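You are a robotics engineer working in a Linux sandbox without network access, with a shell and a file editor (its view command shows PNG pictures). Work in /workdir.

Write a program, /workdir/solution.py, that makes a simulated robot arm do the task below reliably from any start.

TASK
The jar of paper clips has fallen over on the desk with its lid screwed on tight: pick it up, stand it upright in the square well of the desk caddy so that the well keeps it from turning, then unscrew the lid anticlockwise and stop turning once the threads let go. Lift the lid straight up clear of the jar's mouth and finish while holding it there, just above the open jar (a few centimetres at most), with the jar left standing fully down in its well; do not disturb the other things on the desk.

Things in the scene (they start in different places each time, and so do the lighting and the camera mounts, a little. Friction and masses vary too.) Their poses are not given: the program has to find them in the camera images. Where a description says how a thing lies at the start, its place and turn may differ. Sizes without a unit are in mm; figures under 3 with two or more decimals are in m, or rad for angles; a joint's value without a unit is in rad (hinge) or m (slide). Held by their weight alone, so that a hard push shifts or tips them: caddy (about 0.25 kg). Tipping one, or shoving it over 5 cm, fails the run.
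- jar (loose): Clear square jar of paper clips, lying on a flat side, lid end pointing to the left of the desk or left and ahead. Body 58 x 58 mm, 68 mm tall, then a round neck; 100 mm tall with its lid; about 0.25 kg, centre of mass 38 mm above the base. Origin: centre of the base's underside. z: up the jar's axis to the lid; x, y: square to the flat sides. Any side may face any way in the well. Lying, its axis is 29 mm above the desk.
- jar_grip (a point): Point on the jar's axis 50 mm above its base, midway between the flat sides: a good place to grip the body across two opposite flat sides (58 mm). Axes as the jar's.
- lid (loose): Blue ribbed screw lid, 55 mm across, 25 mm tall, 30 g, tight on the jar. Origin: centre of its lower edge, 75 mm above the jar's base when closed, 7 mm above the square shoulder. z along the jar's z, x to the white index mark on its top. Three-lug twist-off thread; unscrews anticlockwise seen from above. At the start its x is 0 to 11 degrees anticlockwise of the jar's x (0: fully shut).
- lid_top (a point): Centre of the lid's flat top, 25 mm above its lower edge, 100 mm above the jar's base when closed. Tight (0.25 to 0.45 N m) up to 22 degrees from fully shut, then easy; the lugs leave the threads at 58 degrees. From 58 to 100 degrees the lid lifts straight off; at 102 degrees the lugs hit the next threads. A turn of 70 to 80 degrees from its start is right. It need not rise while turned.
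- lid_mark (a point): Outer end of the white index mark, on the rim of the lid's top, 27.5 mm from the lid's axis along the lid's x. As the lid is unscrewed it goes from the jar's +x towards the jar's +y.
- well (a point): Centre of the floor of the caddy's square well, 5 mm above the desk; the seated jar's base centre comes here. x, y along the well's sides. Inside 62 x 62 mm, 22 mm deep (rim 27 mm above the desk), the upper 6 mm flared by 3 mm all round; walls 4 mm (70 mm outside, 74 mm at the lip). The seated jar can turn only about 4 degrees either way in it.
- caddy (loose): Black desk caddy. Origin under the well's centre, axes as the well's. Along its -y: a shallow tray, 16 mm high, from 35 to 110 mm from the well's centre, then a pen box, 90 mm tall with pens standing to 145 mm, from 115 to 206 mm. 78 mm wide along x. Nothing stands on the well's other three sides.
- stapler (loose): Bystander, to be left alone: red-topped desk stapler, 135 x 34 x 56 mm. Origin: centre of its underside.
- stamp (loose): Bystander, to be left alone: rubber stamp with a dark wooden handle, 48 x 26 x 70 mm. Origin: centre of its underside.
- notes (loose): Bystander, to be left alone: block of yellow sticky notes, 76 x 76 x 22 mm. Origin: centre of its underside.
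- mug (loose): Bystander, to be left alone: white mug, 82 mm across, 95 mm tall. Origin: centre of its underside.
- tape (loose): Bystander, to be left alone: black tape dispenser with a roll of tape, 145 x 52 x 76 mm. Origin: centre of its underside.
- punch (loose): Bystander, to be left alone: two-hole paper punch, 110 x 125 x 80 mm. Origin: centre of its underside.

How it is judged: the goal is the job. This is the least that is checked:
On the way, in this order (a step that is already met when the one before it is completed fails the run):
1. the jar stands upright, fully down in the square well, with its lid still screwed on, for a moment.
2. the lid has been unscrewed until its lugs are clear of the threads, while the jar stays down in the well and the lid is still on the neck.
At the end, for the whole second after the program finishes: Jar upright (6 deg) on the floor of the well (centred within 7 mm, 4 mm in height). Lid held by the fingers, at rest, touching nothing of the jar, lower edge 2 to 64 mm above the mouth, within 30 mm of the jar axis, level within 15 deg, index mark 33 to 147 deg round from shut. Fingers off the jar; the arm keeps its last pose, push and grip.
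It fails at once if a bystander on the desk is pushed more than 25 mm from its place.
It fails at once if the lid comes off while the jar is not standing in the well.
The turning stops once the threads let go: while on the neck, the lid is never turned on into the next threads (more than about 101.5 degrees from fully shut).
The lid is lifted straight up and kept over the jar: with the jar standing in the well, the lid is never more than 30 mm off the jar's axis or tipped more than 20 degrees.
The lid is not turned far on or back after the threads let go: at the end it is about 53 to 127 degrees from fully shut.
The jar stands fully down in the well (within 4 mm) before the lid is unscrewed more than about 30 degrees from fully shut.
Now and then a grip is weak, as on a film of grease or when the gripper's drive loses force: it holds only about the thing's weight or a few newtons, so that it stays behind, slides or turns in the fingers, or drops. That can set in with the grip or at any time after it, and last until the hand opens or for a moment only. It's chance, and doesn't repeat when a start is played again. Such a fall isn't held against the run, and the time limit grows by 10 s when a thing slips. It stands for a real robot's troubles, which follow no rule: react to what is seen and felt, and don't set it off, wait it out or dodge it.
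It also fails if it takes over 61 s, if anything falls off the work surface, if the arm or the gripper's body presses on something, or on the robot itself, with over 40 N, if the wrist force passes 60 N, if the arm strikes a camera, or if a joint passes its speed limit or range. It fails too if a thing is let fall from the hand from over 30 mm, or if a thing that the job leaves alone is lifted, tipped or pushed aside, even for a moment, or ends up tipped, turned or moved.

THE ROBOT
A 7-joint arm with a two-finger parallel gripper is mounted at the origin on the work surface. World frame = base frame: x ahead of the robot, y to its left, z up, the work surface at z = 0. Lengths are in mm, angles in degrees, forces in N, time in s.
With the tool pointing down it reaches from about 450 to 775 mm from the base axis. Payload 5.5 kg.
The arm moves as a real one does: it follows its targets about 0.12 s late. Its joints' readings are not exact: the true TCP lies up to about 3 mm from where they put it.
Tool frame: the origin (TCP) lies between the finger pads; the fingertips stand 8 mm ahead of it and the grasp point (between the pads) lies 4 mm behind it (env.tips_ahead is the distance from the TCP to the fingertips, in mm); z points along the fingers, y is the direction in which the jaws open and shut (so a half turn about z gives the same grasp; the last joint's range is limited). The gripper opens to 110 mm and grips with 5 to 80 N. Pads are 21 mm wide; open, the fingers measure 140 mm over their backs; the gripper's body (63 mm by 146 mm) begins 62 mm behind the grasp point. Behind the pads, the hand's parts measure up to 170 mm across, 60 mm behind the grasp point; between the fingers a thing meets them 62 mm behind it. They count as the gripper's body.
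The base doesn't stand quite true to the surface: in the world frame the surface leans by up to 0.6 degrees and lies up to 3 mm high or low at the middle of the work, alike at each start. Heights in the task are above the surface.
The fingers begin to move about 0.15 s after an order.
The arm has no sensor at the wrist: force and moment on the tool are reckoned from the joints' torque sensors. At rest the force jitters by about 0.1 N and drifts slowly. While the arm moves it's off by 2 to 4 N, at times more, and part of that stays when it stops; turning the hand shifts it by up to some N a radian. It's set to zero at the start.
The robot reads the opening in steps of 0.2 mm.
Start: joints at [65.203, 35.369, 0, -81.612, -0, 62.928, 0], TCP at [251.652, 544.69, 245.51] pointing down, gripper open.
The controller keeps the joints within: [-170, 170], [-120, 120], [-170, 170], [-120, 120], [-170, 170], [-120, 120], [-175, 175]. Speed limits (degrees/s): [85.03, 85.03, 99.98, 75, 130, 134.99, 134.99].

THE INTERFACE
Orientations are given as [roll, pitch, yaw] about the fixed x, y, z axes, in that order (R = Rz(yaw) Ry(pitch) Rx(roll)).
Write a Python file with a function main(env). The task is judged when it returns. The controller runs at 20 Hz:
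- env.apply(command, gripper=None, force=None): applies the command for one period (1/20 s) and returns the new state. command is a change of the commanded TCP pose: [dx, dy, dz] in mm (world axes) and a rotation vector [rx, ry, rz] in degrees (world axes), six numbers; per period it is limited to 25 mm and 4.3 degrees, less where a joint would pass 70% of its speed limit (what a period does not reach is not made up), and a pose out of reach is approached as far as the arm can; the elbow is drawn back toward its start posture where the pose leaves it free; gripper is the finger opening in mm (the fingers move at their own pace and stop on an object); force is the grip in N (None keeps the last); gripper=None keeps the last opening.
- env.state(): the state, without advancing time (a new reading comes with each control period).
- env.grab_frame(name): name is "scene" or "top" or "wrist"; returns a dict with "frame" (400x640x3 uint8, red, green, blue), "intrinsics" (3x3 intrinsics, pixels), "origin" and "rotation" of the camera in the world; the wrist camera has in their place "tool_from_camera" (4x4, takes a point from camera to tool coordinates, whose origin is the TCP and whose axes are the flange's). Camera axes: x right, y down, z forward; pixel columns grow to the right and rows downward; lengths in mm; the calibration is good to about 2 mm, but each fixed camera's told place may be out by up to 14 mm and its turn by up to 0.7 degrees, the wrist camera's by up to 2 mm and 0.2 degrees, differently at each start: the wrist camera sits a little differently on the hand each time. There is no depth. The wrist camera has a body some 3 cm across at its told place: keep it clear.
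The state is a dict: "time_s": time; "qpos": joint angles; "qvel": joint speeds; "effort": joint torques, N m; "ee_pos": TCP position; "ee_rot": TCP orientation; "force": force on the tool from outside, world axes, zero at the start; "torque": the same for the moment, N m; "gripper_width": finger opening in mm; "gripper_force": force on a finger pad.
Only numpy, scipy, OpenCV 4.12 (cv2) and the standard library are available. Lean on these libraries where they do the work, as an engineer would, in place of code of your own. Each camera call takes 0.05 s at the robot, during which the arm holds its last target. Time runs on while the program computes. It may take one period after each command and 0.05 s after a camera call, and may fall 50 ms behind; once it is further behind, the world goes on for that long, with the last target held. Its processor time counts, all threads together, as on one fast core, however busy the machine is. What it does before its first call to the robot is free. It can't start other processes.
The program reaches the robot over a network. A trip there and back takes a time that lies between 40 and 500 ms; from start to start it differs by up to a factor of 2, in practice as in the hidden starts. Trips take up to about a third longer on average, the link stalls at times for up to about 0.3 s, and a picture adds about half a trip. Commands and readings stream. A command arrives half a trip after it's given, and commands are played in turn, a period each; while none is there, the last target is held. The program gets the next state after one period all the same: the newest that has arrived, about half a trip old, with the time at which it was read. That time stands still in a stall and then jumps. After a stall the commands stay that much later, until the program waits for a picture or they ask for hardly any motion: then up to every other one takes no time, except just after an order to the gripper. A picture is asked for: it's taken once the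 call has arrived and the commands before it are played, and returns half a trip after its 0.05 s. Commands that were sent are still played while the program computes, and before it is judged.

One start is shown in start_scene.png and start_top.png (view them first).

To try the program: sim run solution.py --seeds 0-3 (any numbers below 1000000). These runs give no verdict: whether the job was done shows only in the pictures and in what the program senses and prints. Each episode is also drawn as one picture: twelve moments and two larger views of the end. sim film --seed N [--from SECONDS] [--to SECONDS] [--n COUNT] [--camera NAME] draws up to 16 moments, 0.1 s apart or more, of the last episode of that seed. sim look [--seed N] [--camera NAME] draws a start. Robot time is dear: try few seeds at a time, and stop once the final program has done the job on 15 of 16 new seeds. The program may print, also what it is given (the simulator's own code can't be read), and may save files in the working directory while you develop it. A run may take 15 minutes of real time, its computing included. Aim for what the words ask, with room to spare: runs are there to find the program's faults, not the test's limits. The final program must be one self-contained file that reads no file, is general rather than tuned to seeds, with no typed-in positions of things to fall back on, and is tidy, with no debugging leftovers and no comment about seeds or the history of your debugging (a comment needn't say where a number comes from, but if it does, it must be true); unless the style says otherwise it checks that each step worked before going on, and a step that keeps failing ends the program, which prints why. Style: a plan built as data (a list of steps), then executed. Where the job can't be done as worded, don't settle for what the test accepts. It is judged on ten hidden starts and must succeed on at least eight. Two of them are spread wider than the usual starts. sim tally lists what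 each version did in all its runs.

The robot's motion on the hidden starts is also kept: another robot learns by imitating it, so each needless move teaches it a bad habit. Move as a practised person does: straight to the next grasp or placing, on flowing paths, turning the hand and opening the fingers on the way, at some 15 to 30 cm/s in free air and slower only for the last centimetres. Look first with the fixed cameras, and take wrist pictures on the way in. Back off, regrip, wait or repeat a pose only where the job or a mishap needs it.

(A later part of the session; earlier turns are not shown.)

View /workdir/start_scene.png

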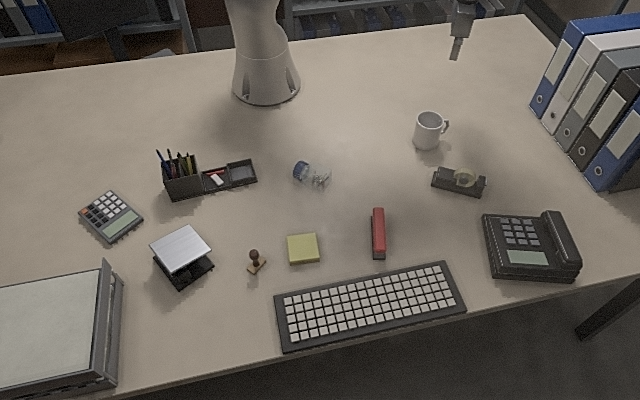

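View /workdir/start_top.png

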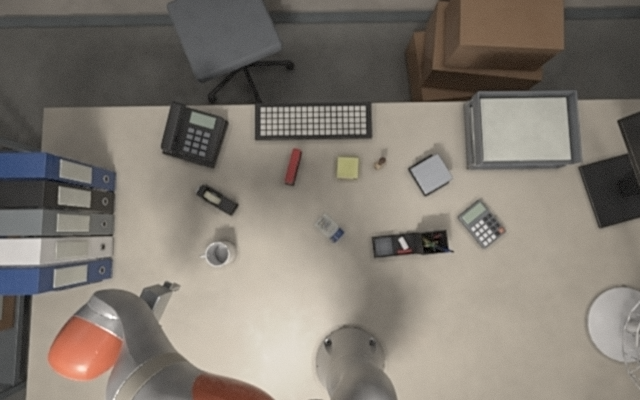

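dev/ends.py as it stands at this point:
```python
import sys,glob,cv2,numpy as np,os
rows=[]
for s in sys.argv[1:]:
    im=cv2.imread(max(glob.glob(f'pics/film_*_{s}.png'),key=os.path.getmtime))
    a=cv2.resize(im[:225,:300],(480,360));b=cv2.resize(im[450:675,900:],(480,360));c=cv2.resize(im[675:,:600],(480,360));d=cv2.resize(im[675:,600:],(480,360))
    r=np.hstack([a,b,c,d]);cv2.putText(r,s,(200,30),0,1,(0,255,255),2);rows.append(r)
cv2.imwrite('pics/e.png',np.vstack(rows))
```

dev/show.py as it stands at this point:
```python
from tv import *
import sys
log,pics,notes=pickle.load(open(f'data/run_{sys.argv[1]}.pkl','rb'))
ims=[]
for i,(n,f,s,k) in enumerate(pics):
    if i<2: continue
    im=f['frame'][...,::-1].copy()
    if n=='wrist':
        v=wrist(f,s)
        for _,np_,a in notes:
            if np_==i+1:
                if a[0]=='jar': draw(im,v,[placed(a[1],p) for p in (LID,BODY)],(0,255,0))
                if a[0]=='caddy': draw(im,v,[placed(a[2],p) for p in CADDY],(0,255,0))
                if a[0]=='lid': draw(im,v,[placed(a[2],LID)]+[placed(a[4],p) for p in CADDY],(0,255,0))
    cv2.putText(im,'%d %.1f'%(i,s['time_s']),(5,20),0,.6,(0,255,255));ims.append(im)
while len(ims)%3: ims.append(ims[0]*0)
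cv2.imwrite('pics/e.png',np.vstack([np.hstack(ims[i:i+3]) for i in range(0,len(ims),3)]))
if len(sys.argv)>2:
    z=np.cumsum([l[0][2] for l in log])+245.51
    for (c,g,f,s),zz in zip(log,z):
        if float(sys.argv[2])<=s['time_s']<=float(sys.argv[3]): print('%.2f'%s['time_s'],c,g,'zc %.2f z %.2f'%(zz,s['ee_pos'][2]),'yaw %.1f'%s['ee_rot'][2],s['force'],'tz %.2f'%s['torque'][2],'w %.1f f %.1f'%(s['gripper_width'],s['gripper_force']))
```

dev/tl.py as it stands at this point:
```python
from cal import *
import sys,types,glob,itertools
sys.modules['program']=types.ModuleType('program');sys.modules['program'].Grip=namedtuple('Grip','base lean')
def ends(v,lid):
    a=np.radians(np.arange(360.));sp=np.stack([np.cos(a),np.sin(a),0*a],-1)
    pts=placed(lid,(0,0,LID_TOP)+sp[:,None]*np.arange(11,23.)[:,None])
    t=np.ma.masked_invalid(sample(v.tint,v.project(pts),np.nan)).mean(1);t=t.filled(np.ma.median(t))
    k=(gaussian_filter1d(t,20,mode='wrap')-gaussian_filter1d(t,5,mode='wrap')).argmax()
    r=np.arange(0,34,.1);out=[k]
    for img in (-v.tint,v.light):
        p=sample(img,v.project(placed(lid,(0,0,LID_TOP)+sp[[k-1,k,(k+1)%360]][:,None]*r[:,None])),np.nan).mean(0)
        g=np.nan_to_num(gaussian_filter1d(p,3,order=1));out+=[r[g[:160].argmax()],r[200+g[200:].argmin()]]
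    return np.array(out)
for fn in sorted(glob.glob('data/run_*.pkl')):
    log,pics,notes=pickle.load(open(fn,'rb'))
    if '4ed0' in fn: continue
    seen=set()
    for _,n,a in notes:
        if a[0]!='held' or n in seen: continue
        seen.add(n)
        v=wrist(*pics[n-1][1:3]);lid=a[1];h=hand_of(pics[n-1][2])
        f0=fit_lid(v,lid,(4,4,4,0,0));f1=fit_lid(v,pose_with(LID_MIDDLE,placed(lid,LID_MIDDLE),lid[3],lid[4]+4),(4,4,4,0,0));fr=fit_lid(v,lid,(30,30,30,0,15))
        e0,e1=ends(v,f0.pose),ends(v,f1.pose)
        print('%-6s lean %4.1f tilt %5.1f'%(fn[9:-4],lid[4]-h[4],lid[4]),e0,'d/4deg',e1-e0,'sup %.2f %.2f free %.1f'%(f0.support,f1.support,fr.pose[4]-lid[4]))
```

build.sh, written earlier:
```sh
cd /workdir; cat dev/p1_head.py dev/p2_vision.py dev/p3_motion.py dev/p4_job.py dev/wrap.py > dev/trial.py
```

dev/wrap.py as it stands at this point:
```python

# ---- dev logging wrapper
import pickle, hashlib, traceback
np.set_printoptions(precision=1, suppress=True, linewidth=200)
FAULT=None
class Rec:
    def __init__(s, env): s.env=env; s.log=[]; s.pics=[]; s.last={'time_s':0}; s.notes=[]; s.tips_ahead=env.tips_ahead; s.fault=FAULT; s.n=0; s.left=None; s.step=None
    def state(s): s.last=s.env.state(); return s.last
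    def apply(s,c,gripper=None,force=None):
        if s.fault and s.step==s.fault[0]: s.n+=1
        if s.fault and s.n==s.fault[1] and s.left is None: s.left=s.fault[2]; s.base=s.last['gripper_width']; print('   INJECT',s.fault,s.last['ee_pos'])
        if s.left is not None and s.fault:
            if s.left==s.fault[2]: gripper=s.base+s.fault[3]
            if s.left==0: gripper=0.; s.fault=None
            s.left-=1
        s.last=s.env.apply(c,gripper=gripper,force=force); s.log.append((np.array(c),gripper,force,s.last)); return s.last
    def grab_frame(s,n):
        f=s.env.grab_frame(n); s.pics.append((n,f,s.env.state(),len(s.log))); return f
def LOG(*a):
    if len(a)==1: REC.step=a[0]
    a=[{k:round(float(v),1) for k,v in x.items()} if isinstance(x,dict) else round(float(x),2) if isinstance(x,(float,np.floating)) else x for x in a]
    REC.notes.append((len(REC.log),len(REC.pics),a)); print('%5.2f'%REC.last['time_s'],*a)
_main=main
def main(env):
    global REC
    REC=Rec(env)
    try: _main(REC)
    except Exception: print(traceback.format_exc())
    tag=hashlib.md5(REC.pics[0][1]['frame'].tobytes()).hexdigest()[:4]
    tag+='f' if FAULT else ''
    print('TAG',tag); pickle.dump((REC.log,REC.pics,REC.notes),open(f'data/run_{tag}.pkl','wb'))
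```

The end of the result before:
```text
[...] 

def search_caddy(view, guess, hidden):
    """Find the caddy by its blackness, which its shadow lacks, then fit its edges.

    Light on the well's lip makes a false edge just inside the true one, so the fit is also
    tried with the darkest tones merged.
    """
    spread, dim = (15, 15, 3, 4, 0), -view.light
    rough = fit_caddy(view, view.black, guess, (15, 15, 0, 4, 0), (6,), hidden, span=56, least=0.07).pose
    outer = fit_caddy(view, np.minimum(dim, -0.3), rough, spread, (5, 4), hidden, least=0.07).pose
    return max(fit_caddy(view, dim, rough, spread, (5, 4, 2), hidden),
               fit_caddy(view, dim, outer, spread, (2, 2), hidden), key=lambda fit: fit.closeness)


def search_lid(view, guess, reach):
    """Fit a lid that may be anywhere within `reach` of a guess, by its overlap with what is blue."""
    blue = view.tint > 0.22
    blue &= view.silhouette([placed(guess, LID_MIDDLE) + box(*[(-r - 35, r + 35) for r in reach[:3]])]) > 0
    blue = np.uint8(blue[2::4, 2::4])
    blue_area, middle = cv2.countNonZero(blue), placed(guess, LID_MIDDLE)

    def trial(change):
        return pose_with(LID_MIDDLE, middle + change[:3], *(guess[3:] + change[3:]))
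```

```bash
cd /workdir; md5sum solution.py; sim run solution.py --seeds 300-303 | grep -vE "drawn|printed"; python3 dev/ends.py 300 301 302 303
```

View /workdir/pics/e.png

```text
85bcbda6d314fcb4f05f7b8eafccd2c5  solution.py
seed 300: ran (14.28 s, 0.67 s of it while the program computed)
  peaks (forces smoothed over 0.04 s; joint_speed as a share of its limit): {'wrist_N': 17.96, 'joint_speed': 0.61}
    Done: the lid is held above the open jar, 79 degrees from shut.
seed 301: ran (16.13 s, 0.72 s of it while the program computed)
  peaks (forces smoothed over 0.04 s; joint_speed as a share of its limit): {'wrist_N': 22.44, 'joint_speed': 0.6}
    Done: the lid is held above the open jar, 78 degrees from shut.
seed 302: stopped at 6.38 s: the force at the wrist passed 60 N (6.38 s, 0.74 s of it while the program computed)
  peaks (forces smoothed over 0.04 s; joint_speed as a share of its limit): {'wrist_N': 64.02, 'joint_speed': 0.6}
seed 303: ran (16.56 s, 0.76 s of it while the program computed)
  peaks (forces smoothed over 0.04 s; joint_speed as a share of its limit): {'wrist_N': 22.14, 'joint_speed': 0.6}
    Done: the lid is held above the open jar, 80 degrees from shut.
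4 run
```

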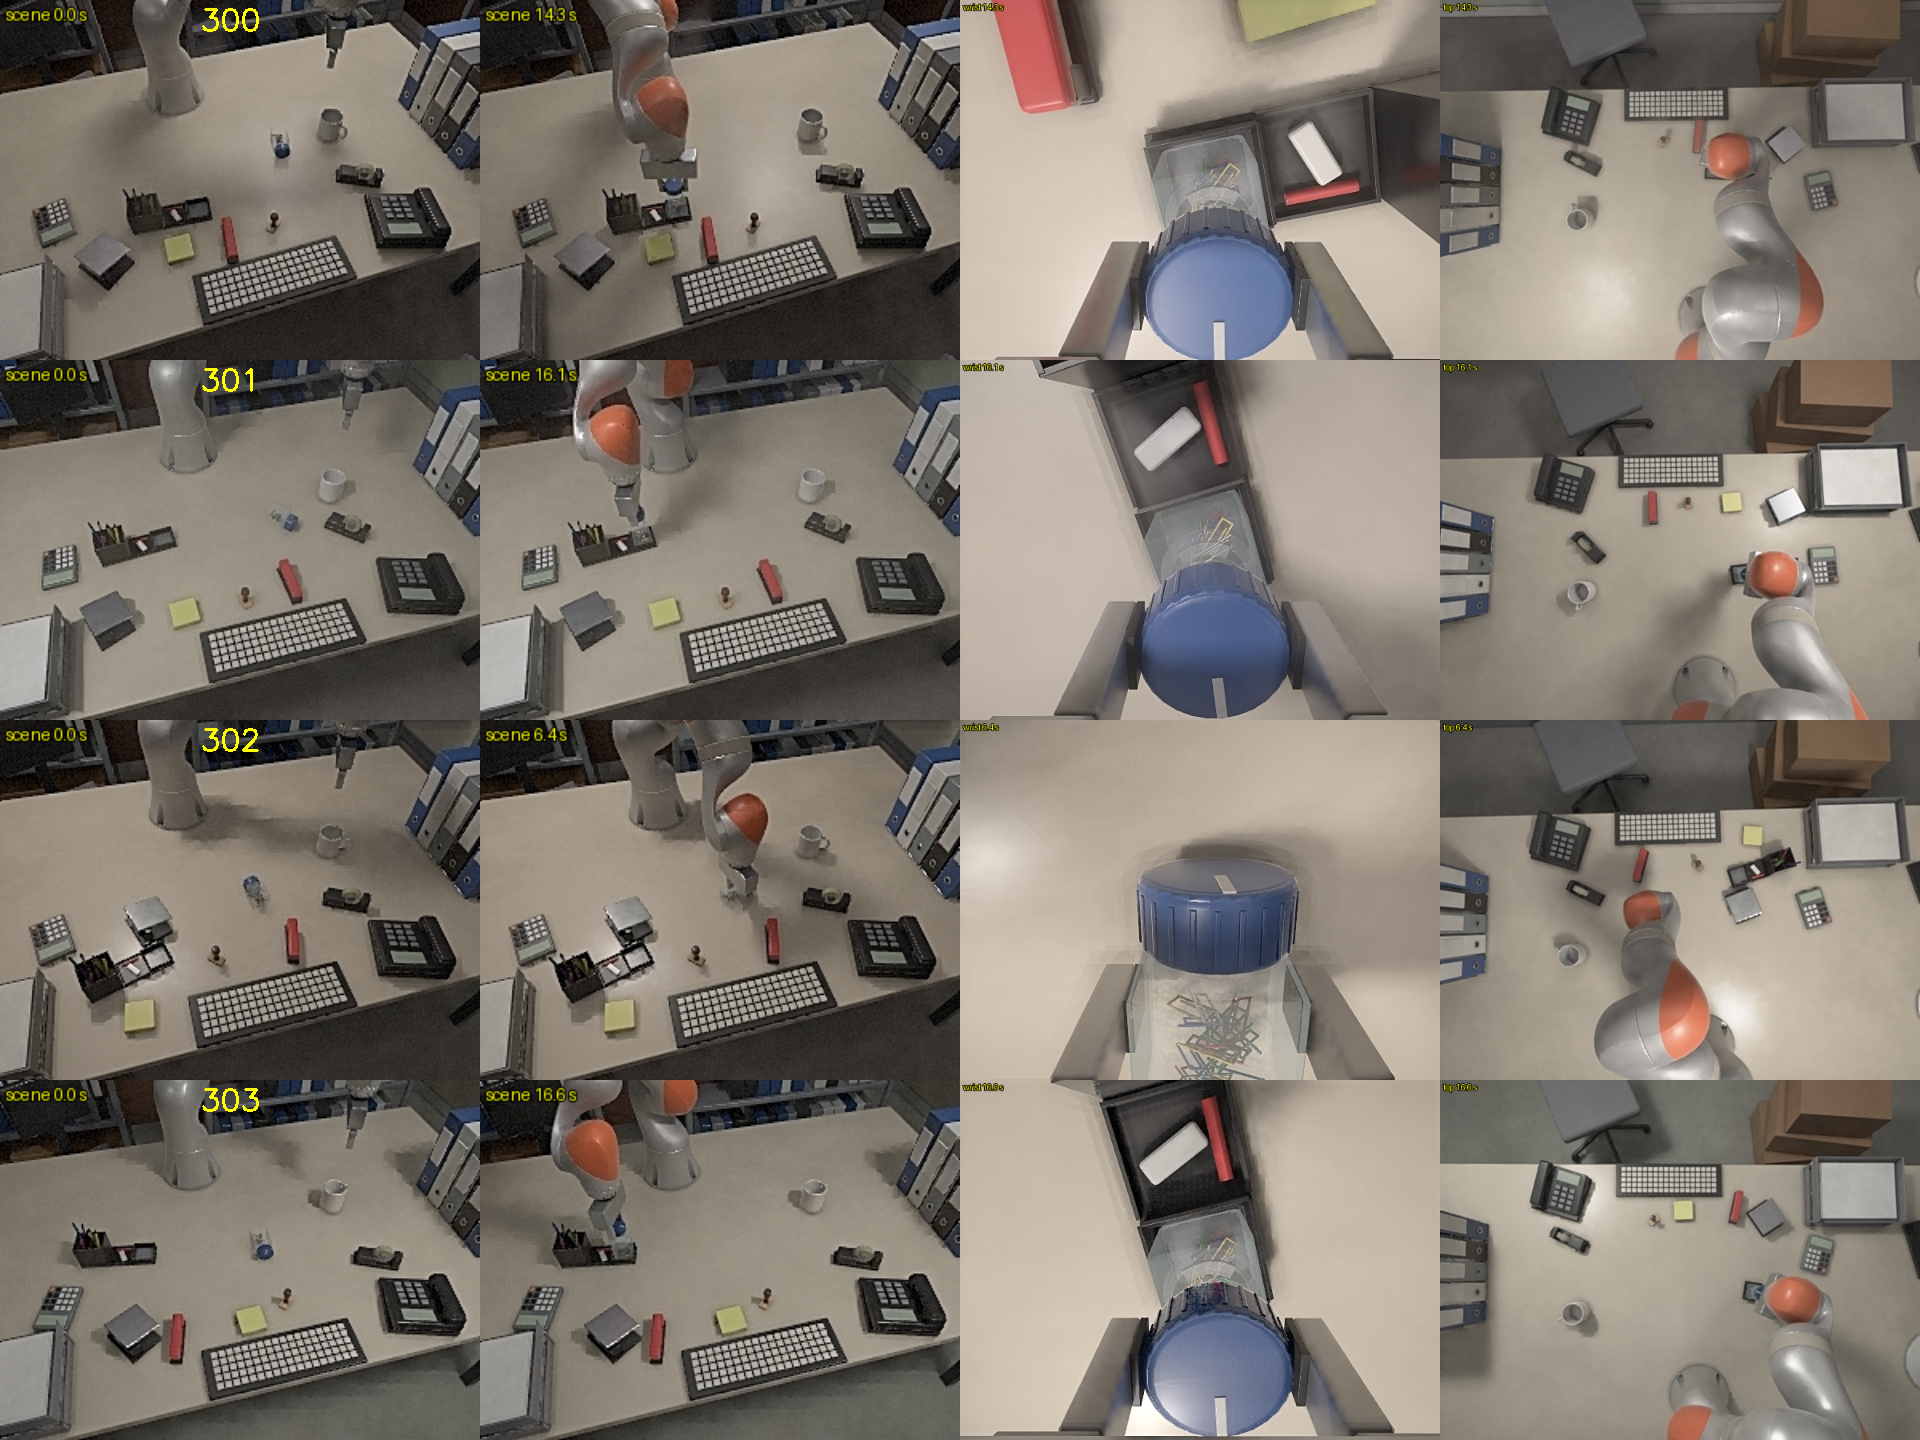

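```bash
cd /workdir; sim film --seed 302 --from 4.6 --to 6.4 --n 16 --camera scene; cp $(ls -t pics/part*302* | head -1) pics/f.png; sed -i 's/    except Exception: print(traceback.format_exc())/    except BaseException: print(traceback.format_exc()[-300:])/' dev/wrap.py; sh dev/build.sh; sed "s/^        s.last=s.env.apply(c,gripper=gripper,force=force);/        s.last['time_s']>4.3 and s.last['time_s']<6.6 and print('%.2f'%s.last['time_s'],np.array(c),s.last['ee_pos'],np.array(s.last['ee_rot']),s.last['force'],s.last['gripper_width'])\n&/" dev/trial.py > dev/t302.py; sim run dev/t302.py --seeds 302 | cut -c1-170
```

View /workdir/pics/f.png

```text
picture: /workdir/pics/part_2_302.png
seed 302: ran (22.82 s, 1.35 s of it while the program computed)
  peaks (forces smoothed over 0.04 s; joint_speed as a share of its limit): {'wrist_N': 24.67, 'joint_speed': 0.6}
  printed:
     0.00 survey the desk
     0.23 survey [574.3 181.9  29.  186.8  90. ] [ 679.3 -172.4   -0.    17.4   -0. ]
     0.23 approach the jar
     0.23 route [ 35.  186.8 -89.3  17.4 130. ] {'cost': 20.2, 'T': 8.6, 'room': 18.4, 'gap': 5.6, 'n': 216.0, 'm': 78.0}
     3.04 sight the jar
     3.77 jar [564.8 186.7  30.1 186.4  90. ] 0.92 0.5 0.1
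     3.77 route [ 35.  186.4 -88.1  17.4 130. ] {'cost': 17.3, 'T': 6.7, 'room': 16.1, 'gap': 6.7, 'n': 108.0, 'm': 32.0}
     3.77 grasp the jar
    4.33 [-2.6  0.1 -9.2 -0.   0.  -0. ] [535.  179.8  92.6] [-180.    -0.     6.7] [-1.3  2.1  1.3] 82.038
    4.38 [-1.6  0.1 -7.8 -0.   0.  -0. ] [530.3 180.1  83.7] [-180.    -0.     6.6] [-2.   1.1  2.3] 82.038
    4.42 [-0.9  0.  -5.9 -0.   0.  -0. ] [526.2 180.3  75.5] [-180.    -0.     6.6] [-2.1  1.6  1.6] 82.038
    4.47 [-0.4  0.  -4.2 -0.   0.  -0. ] [521.4 180.5  64. ] [-180.     0.     6.5] [-3.5  1.1  1. ] 82.038
    4.53 [-0.2  0.  -2.9  0.   0.   0. ] [518.3 180.7  54.8] [-180.     0.     6.5] [-3.1  2.1 -0.4] 82.038
    4.58 [-0.1  0.  -1.8  0.   0.   0. ] [516.  180.8  46.7] [180.    0.    6.5] [-4.5  1.9 -0.8] 82.038
    4.62 [-0.  0. -1.  0.  0.  0.] [514.7 180.8  40.1] [180.    0.    6.5] [-3.   1.9 -0.2] 82.038
    4.67 [-0.   0.  -0.3  0.   0.   0. ] [513.8 180.8  35.1] [180.    0.    6.4] [-2.4  1.3 -1. ] 82.038
    4.72 [0. 0. 0. 0. 0. 0.] [513.4 180.8  31.4] [180.    0.    6.4] [-2.1  1.7 -0.3] 82.038
    4.78 [0. 0. 0. 0. 0. 0.] [513.1 180.8  28.9] [180.    0.    6.4] [-2.   2.2 -0.8] 82.038
    4.82 [0. 0. 0. 0. 0. 0.] [513.  180.8  27.6] [180.    0.    6.4] [-1.6  1.5 -0.6] 82.038
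    4.88 [0. 0. 0. 0. 0. 0.] [513.  180.9  26.7] [180.    0.    6.4] [-1.7  1.3  0.6] 82.038
    4.92 [0. 0. 0. 0. 0. 0.] [513.  180.9  26.3] [180.    0.    6.4] [-2.4  1.5  0.4] 82.038
    4.97 [0. 0. 0. 0. 0. 0.] [513.  180.9  26.2] [180.    0.    6.4] [-2.5  1.1  0.3] 78.89200000000001
    5.03 [0. 0. 0. 0. 0. 0.] [513.1 180.9  26.1] [180.    0.    6.4] [-2.3  1.6  0.3] 62.194
    5.08 [0. 0. 0. 0. 0. 0.] [513.1 180.9  26.1] [180.    0.    6.4] [-2.5  1.   1.6] 57.838
    5.12 [ 0.   0.   0.5 -0.   0.  -0.6] [513.1 180.9  26.1] [180.    0.    6.4] [-2.6  1.3  1.7] 57.838
    5.17 [ 0.   0.   0.6  0.   0.  -1.1] [513.1 180.9  26.1] [180.    0.    6.4] [-2.6  1.3  1.6] 57.838
    5.21 [ 0.   0.   0.7  0.   0.  -1.7] [513.1 180.9  26.1] [180.    0.    6.4] [-2.7  1.1  1.5] 57.838
    5.28 [ 0.   0.   0.8 -0.   0.  -2.3] [513.  180.8  26.2] [180.    0.    6.3] [-2.4  1.7 -2.5] 57.838
    5.33 [ 0.   0.   0.9 -0.  -0.  -2.9] [513.  180.8  26.4] [180.    0.    5.8] [-1.8  1.7 -3.1] 57.838
    5.38 [ 0.   0.   0.9 -0.  -0.  -3.4] [513.  180.8  26.9] [180.    0.    4.9] [-2.1  1.5 -3.9] 57.838
    5.42 [ 0.  0.  1.  0.  0. -4.] [513.  180.8  27.5] [180.    0.    3.4] [-1.6  2.5 -3.5] 57.838
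    5.47 [ 0.   0.   0.5  0.   0.  -4. ] [513.  180.8  28.3] [180.    0.    1.3] [-1.6  2.1 -3.4] 57.838
    5.51 [ 0.   0.   0.4 -0.  -0.  -4. ] [512.9 180.8  28.8] [180.    0.   -0.3] [-1.2  1.1 -3.1] 57.838
    5.58 [ 0.   0.   0.4  0.   0.  -4. ] [512.9 180.8  29.9] [180.    0.   -4.4] [-2.8  1.6 -3.4] 57.838
    5.62 [ 0.   0.   0.3 -0.   0.  -4. ] [512.9 180.8  30.8] [180.   0.  -8.] [-1.8  2.1 -2.4] 57.838
    5.67 [ 0.   0.   0.2  0.   0.  -4. ] [512.9 180.8  31.4] [180.    0.  -11.9] [-1.8  1.3 -1.5] 57.838
    5.72 [ 0.   0.   0.1  0.   0.  -4. ] [512.9 180.8  31.9] [180.    0.  -15.8] [-1.9  2.1 -2.3] 57.838
    5.78 [ 0.  0.  0. -0.  0. -4.] [512.9 180.8  32.4] [180.    0.  -19.7] [-1.7  2.4 -2.9] 57.838
    5.83 [ 0.  0. -0.  0.  0. -4.] [512.9 180.8  32.7] [180.    0.  -23.7] [-1.2  2.  -2.3] 57.838
    5.88 [ 0.   0.  -0.1 -0.  -0.  -4. ] [512.9 180.8  32.9] [180.    0.  -27.7] [-1.5  2.  -5.1] 57.838
    5.92 [ 0.   0.  -0.2  0.   0.  -4. ] [512.9 180.8  33.1] [180.    0.  -31.7] [-1.5  1.  -4. ] 57.838
    5.97 [ 0.   0.  -0.3  0.   0.  -4. ] [512.9 180.8  33.2] [180.    0.  -35.7] [-0.6  1.1 -2.6] 57.838
    6.03 [ 0.   0.  -0.4 -0.  -0.  -4. ] [512.9 180.8  33.2] [180.    0.  -39.7] [-2.2  0.1 -2.7] 57.838
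    6.07 [ 0.   0.  -0.4  0.   0.  -4. ] [512.9 180.8  33.1] [180.   0. -43.] [-1.1  1.2 -2.2] 57.838
    6.12 [ 0.   0.  -0.5 -0.  -0.  -4. ] [512.9 180.8  32.9] [180.    0.  -47.7] [-0.6  1.3 -3.6] 57.838
    6.17 [ 0.   0.  -0.9 -0.   0.  -4. ] [512.9 180.8  32.7] [180.    0.  -51.7] [-1.7  1.5 -3.6] 57.838
    6.22 [ 0.   0.  -0.9  0.  -0.  -3.4] [512.9 180.8  32.4] [180.    0.  -55.7] [-0.7  1.6 -2.5] 57.838
    6.28 [ 0.   0.  -0.9  0.   0.  -2.9] [512.9 180.8  32. ] [180.    0.  -59.7] [-0.6  2.4 -3.5] 57.838
    6.33 [ 0.   0.  -0.8  0.   0.  -2.3] [512.9 180.8  31.4] [180.    0.  -63.7] [-0.1  2.4 -3.3] 57.838
    6.37 [ 0.   0.  -0.7  0.  -0.  -1.7] [513.  180.8  30.8] [180.   0. -67.] [-0.6  0.7 -3.3] 57.838
    6.42 [ 0.   0.  -0.6  0.  -0.  -1.2] [512.9 180.9  29.9] [180.    0.  -71.1] [ 0.1  1.5 -1.8] 57.838
    6.47 [ 0.   0.  -0.5 -0.   0.  -0.6] [513.  180.9  29.1] [180.    0.  -74.2] [ 0.1  0.6 -2.8] 57.838
    6.52 [ 0.  0. -0.  0.  0. -0.] [513.  180.9  28.4] [180.   -0.  -76.3] [ 0.2  0.7 -2.4] 57.838
    6.58 [0. 0. 0. 0. 0. 0.] [513.  180.9  27.5] [180.   -0.  -78.7] [-0.7  1.5 -1.6] 57.838
     8.37 carry the jar
    10.32 sight the well
    10.62 held [ 537.4 -208.9  130.8   17.4   19.3] 1.0 0.66 0.04 [-2.2 -1.4  0.5  0.  -0. ] [11.5  3.6 -3.2 -0.  -7.8] 1.0
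    10.62 tilt [ 9.3  2.2 -2.7 -0.  -7.8] 1.0
    10.62 caddy [ 669.6 -166.9    1.1   17.4   -0. ] [ 667.4 -168.2   -0.6   15.    -0. ] 0.91 0.68 0.1
    10.62 seat the jar
    12.31 seat True [ 0.6  0.  18.6 -0.  -0.1] [ 3.   1.1 14.4] [ 4.6  3.4 18.8]
    12.66 held [ 674.4 -166.2   22.    15.    -0.1] 1.0 0.54 0.04 [ 5.1  1.6 -0.9 -0.   0. ] [-21.5  -5.8   3.2  -0.   14.2] 1.0
    12.66 tilt [-16.4  -4.2   2.3  -0.   14.2] 1.0
    Setback in 'seat the jar': the jar did not go down into the well.
    12.66 carry the jar
    13.66 sight the well
    13.94 held [ 531.9 -211.2  132.1   17.4   25.7] 1.0 0.67 0.04 [ 0.2 -0.   0.4  0.  -0. ] [ 1.8  0.5 -1.   0.  -1.3] 1.0
    13.94 tilt [ 0.2 -0.   0.4  0.  -0. ] 1.0
    13.94 caddy [ 667.4 -168.2   -0.6   15.    -0. ] [ 662.9 -168.3   -3.7   16.5   -0. ] 0.88 0.65 0.12
    13.94 seat the jar
    16.18 seat True [ 0.2 -0.2  4.6 -0.  -0. ] [-8.3 -1.9 25.5] [-5.1  0.3 12.7]
    16.35 DROPPED [-0.1 -0.  -0.6  0.   0. ]
    16.35 held [ 664.2 -166.9    6.7   16.4   -0. ] 1.0 0.67 0.05 [-0.9 -0.5  1.5 -0.   0. ] [-1.4 -0.4  0.1 -0.   0.9] 1.0
    16.35 tilt [-0.9 -0.5  1.5 -0.   0. ] 1.0
    16.35 grasp the lid
    18.50 lid [ 664.3 -166.9   93.4   16.4   -0. ] [ 662.8 -167.8    6.4   16.4   -0. ] 0.78 [ 661.6 -168.1    1.7   16.4   -0. ] 1.0 0.93 0.07
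    18.50 turned 3.08 [-1.8 -0.5 -1.1] 183.08
    18.50 unscrew the lid
    20.29 lid [ 662.6 -165.7   93.5   93.3   -0. ] [ 662.5 -167.2    6.9   93.3   -0. ] 0.79 [ 663.5 -169.3    1.7   17.1   -0. ] 0.88 0.66 0.07
    20.29 turned 81.21 [-1.5  0.3 -0.5] 261.21
    20.29 lift the lid
    21.43 lid [ 662.6 -165.7  135.3   93.4   -0. ] [ 662.3 -167.1   48.8   93.4   -0. ] 0.73 [ 663.7 -169.2    1.7   16.8   -0. ] 0.89 0.76 0.07
    21.43 turned 82.59 [-1.4  0.3 -0.5] 262.59
    21.43 body 0.48 0.85
    Done: the lid is held above the open jar, 83 degrees from shut.
    TAG 3ee4
seed 302 drawn, picture: /workdir/pics/film_65_302.png
1 run
```

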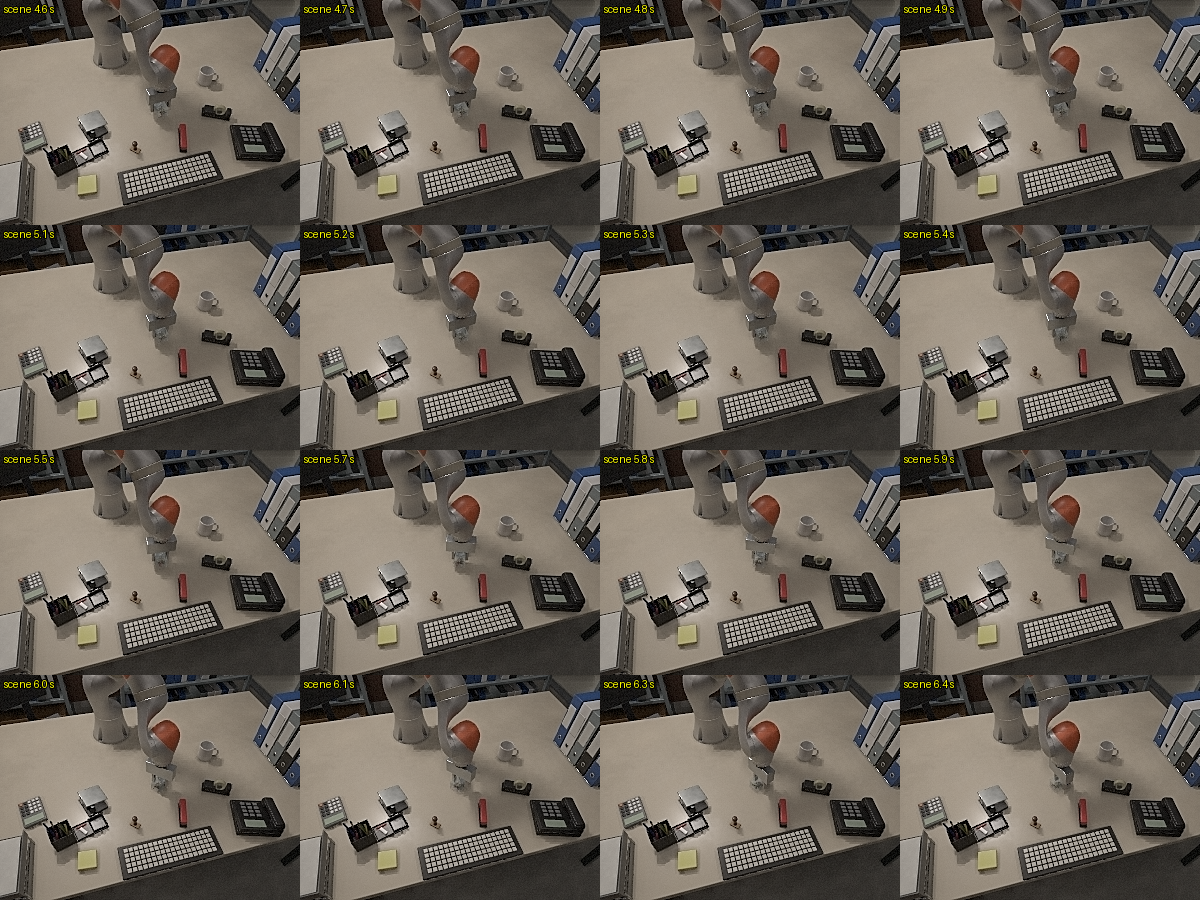

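```bash
cd /workdir; python3 dev/show.py 3ee4; python3 dev/tl.py | grep -E "3ee4|11be"; sim tally | tail -4; python3 -c "
import cv2,numpy as np
a=cv2.imread('pics/e.png')[:800];b=cv2.imread('pics/film_65_302.png')[:675];b=cv2.resize(b,(1920,1080))
cv2.imwrite('pics/e.png',np.vstack([a,b]))"
```

View /workdir/pics/e.png

```text
11be   lean 55.0 tilt  30.3 [181.    8.6  27.5   8.8  27.3] d/4deg [0.  1.7 1.8 1.7 1.9] sup 0.99 0.98 free -6.2
3ee4   lean 35.0 tilt  19.3 [185.    7.2  20.    7.4  20. ] d/4deg [0.  0.6 0.  0.7 0. ] sup 1.00 1.00 free -7.8
3ee4   lean 27.2 tilt  -0.1 [188.    4.4  20.    4.7  20. ] d/4deg [-1.   0.6  0.   0.5  0. ] sup 1.00 1.00 free 14.2
3ee4   lean 41.5 tilt  25.7 [185.    6.8  20.3   7.1  20. ] d/4deg [ 0.   0.8 -0.3  0.8  0.7] sup 1.00 0.99 free -1.3
3ee4   lean 41.5 tilt  -0.0 [186.    6.9  20.    7.1  20. ] d/4deg [-1.   0.8  0.   0.8  0. ] sup 1.00 1.00 free 0.9
version 23, dev/trial.py: 1 runs, on seeds 207; peak wrist force 23 N, highest fall 0 mm, largest shift of a thing to be left alone 0 mm
version 24, dev/trial.py: 1 runs, on seeds 207; peak wrist force 24 N, highest fall 0 mm, largest shift of a thing to be left alone 0 mm
version 25, solution.py as it stands: 4 runs, on seeds 300-303; peak wrist force 64 N, highest fall 1 mm, largest shift of a thing to be left alone 0 mm
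version 26, dev/t302.py: 1 runs, on seeds 302; peak wrist force 25 N, highest fall 1 mm, largest shift of a thing to be left alone 0 mm
```

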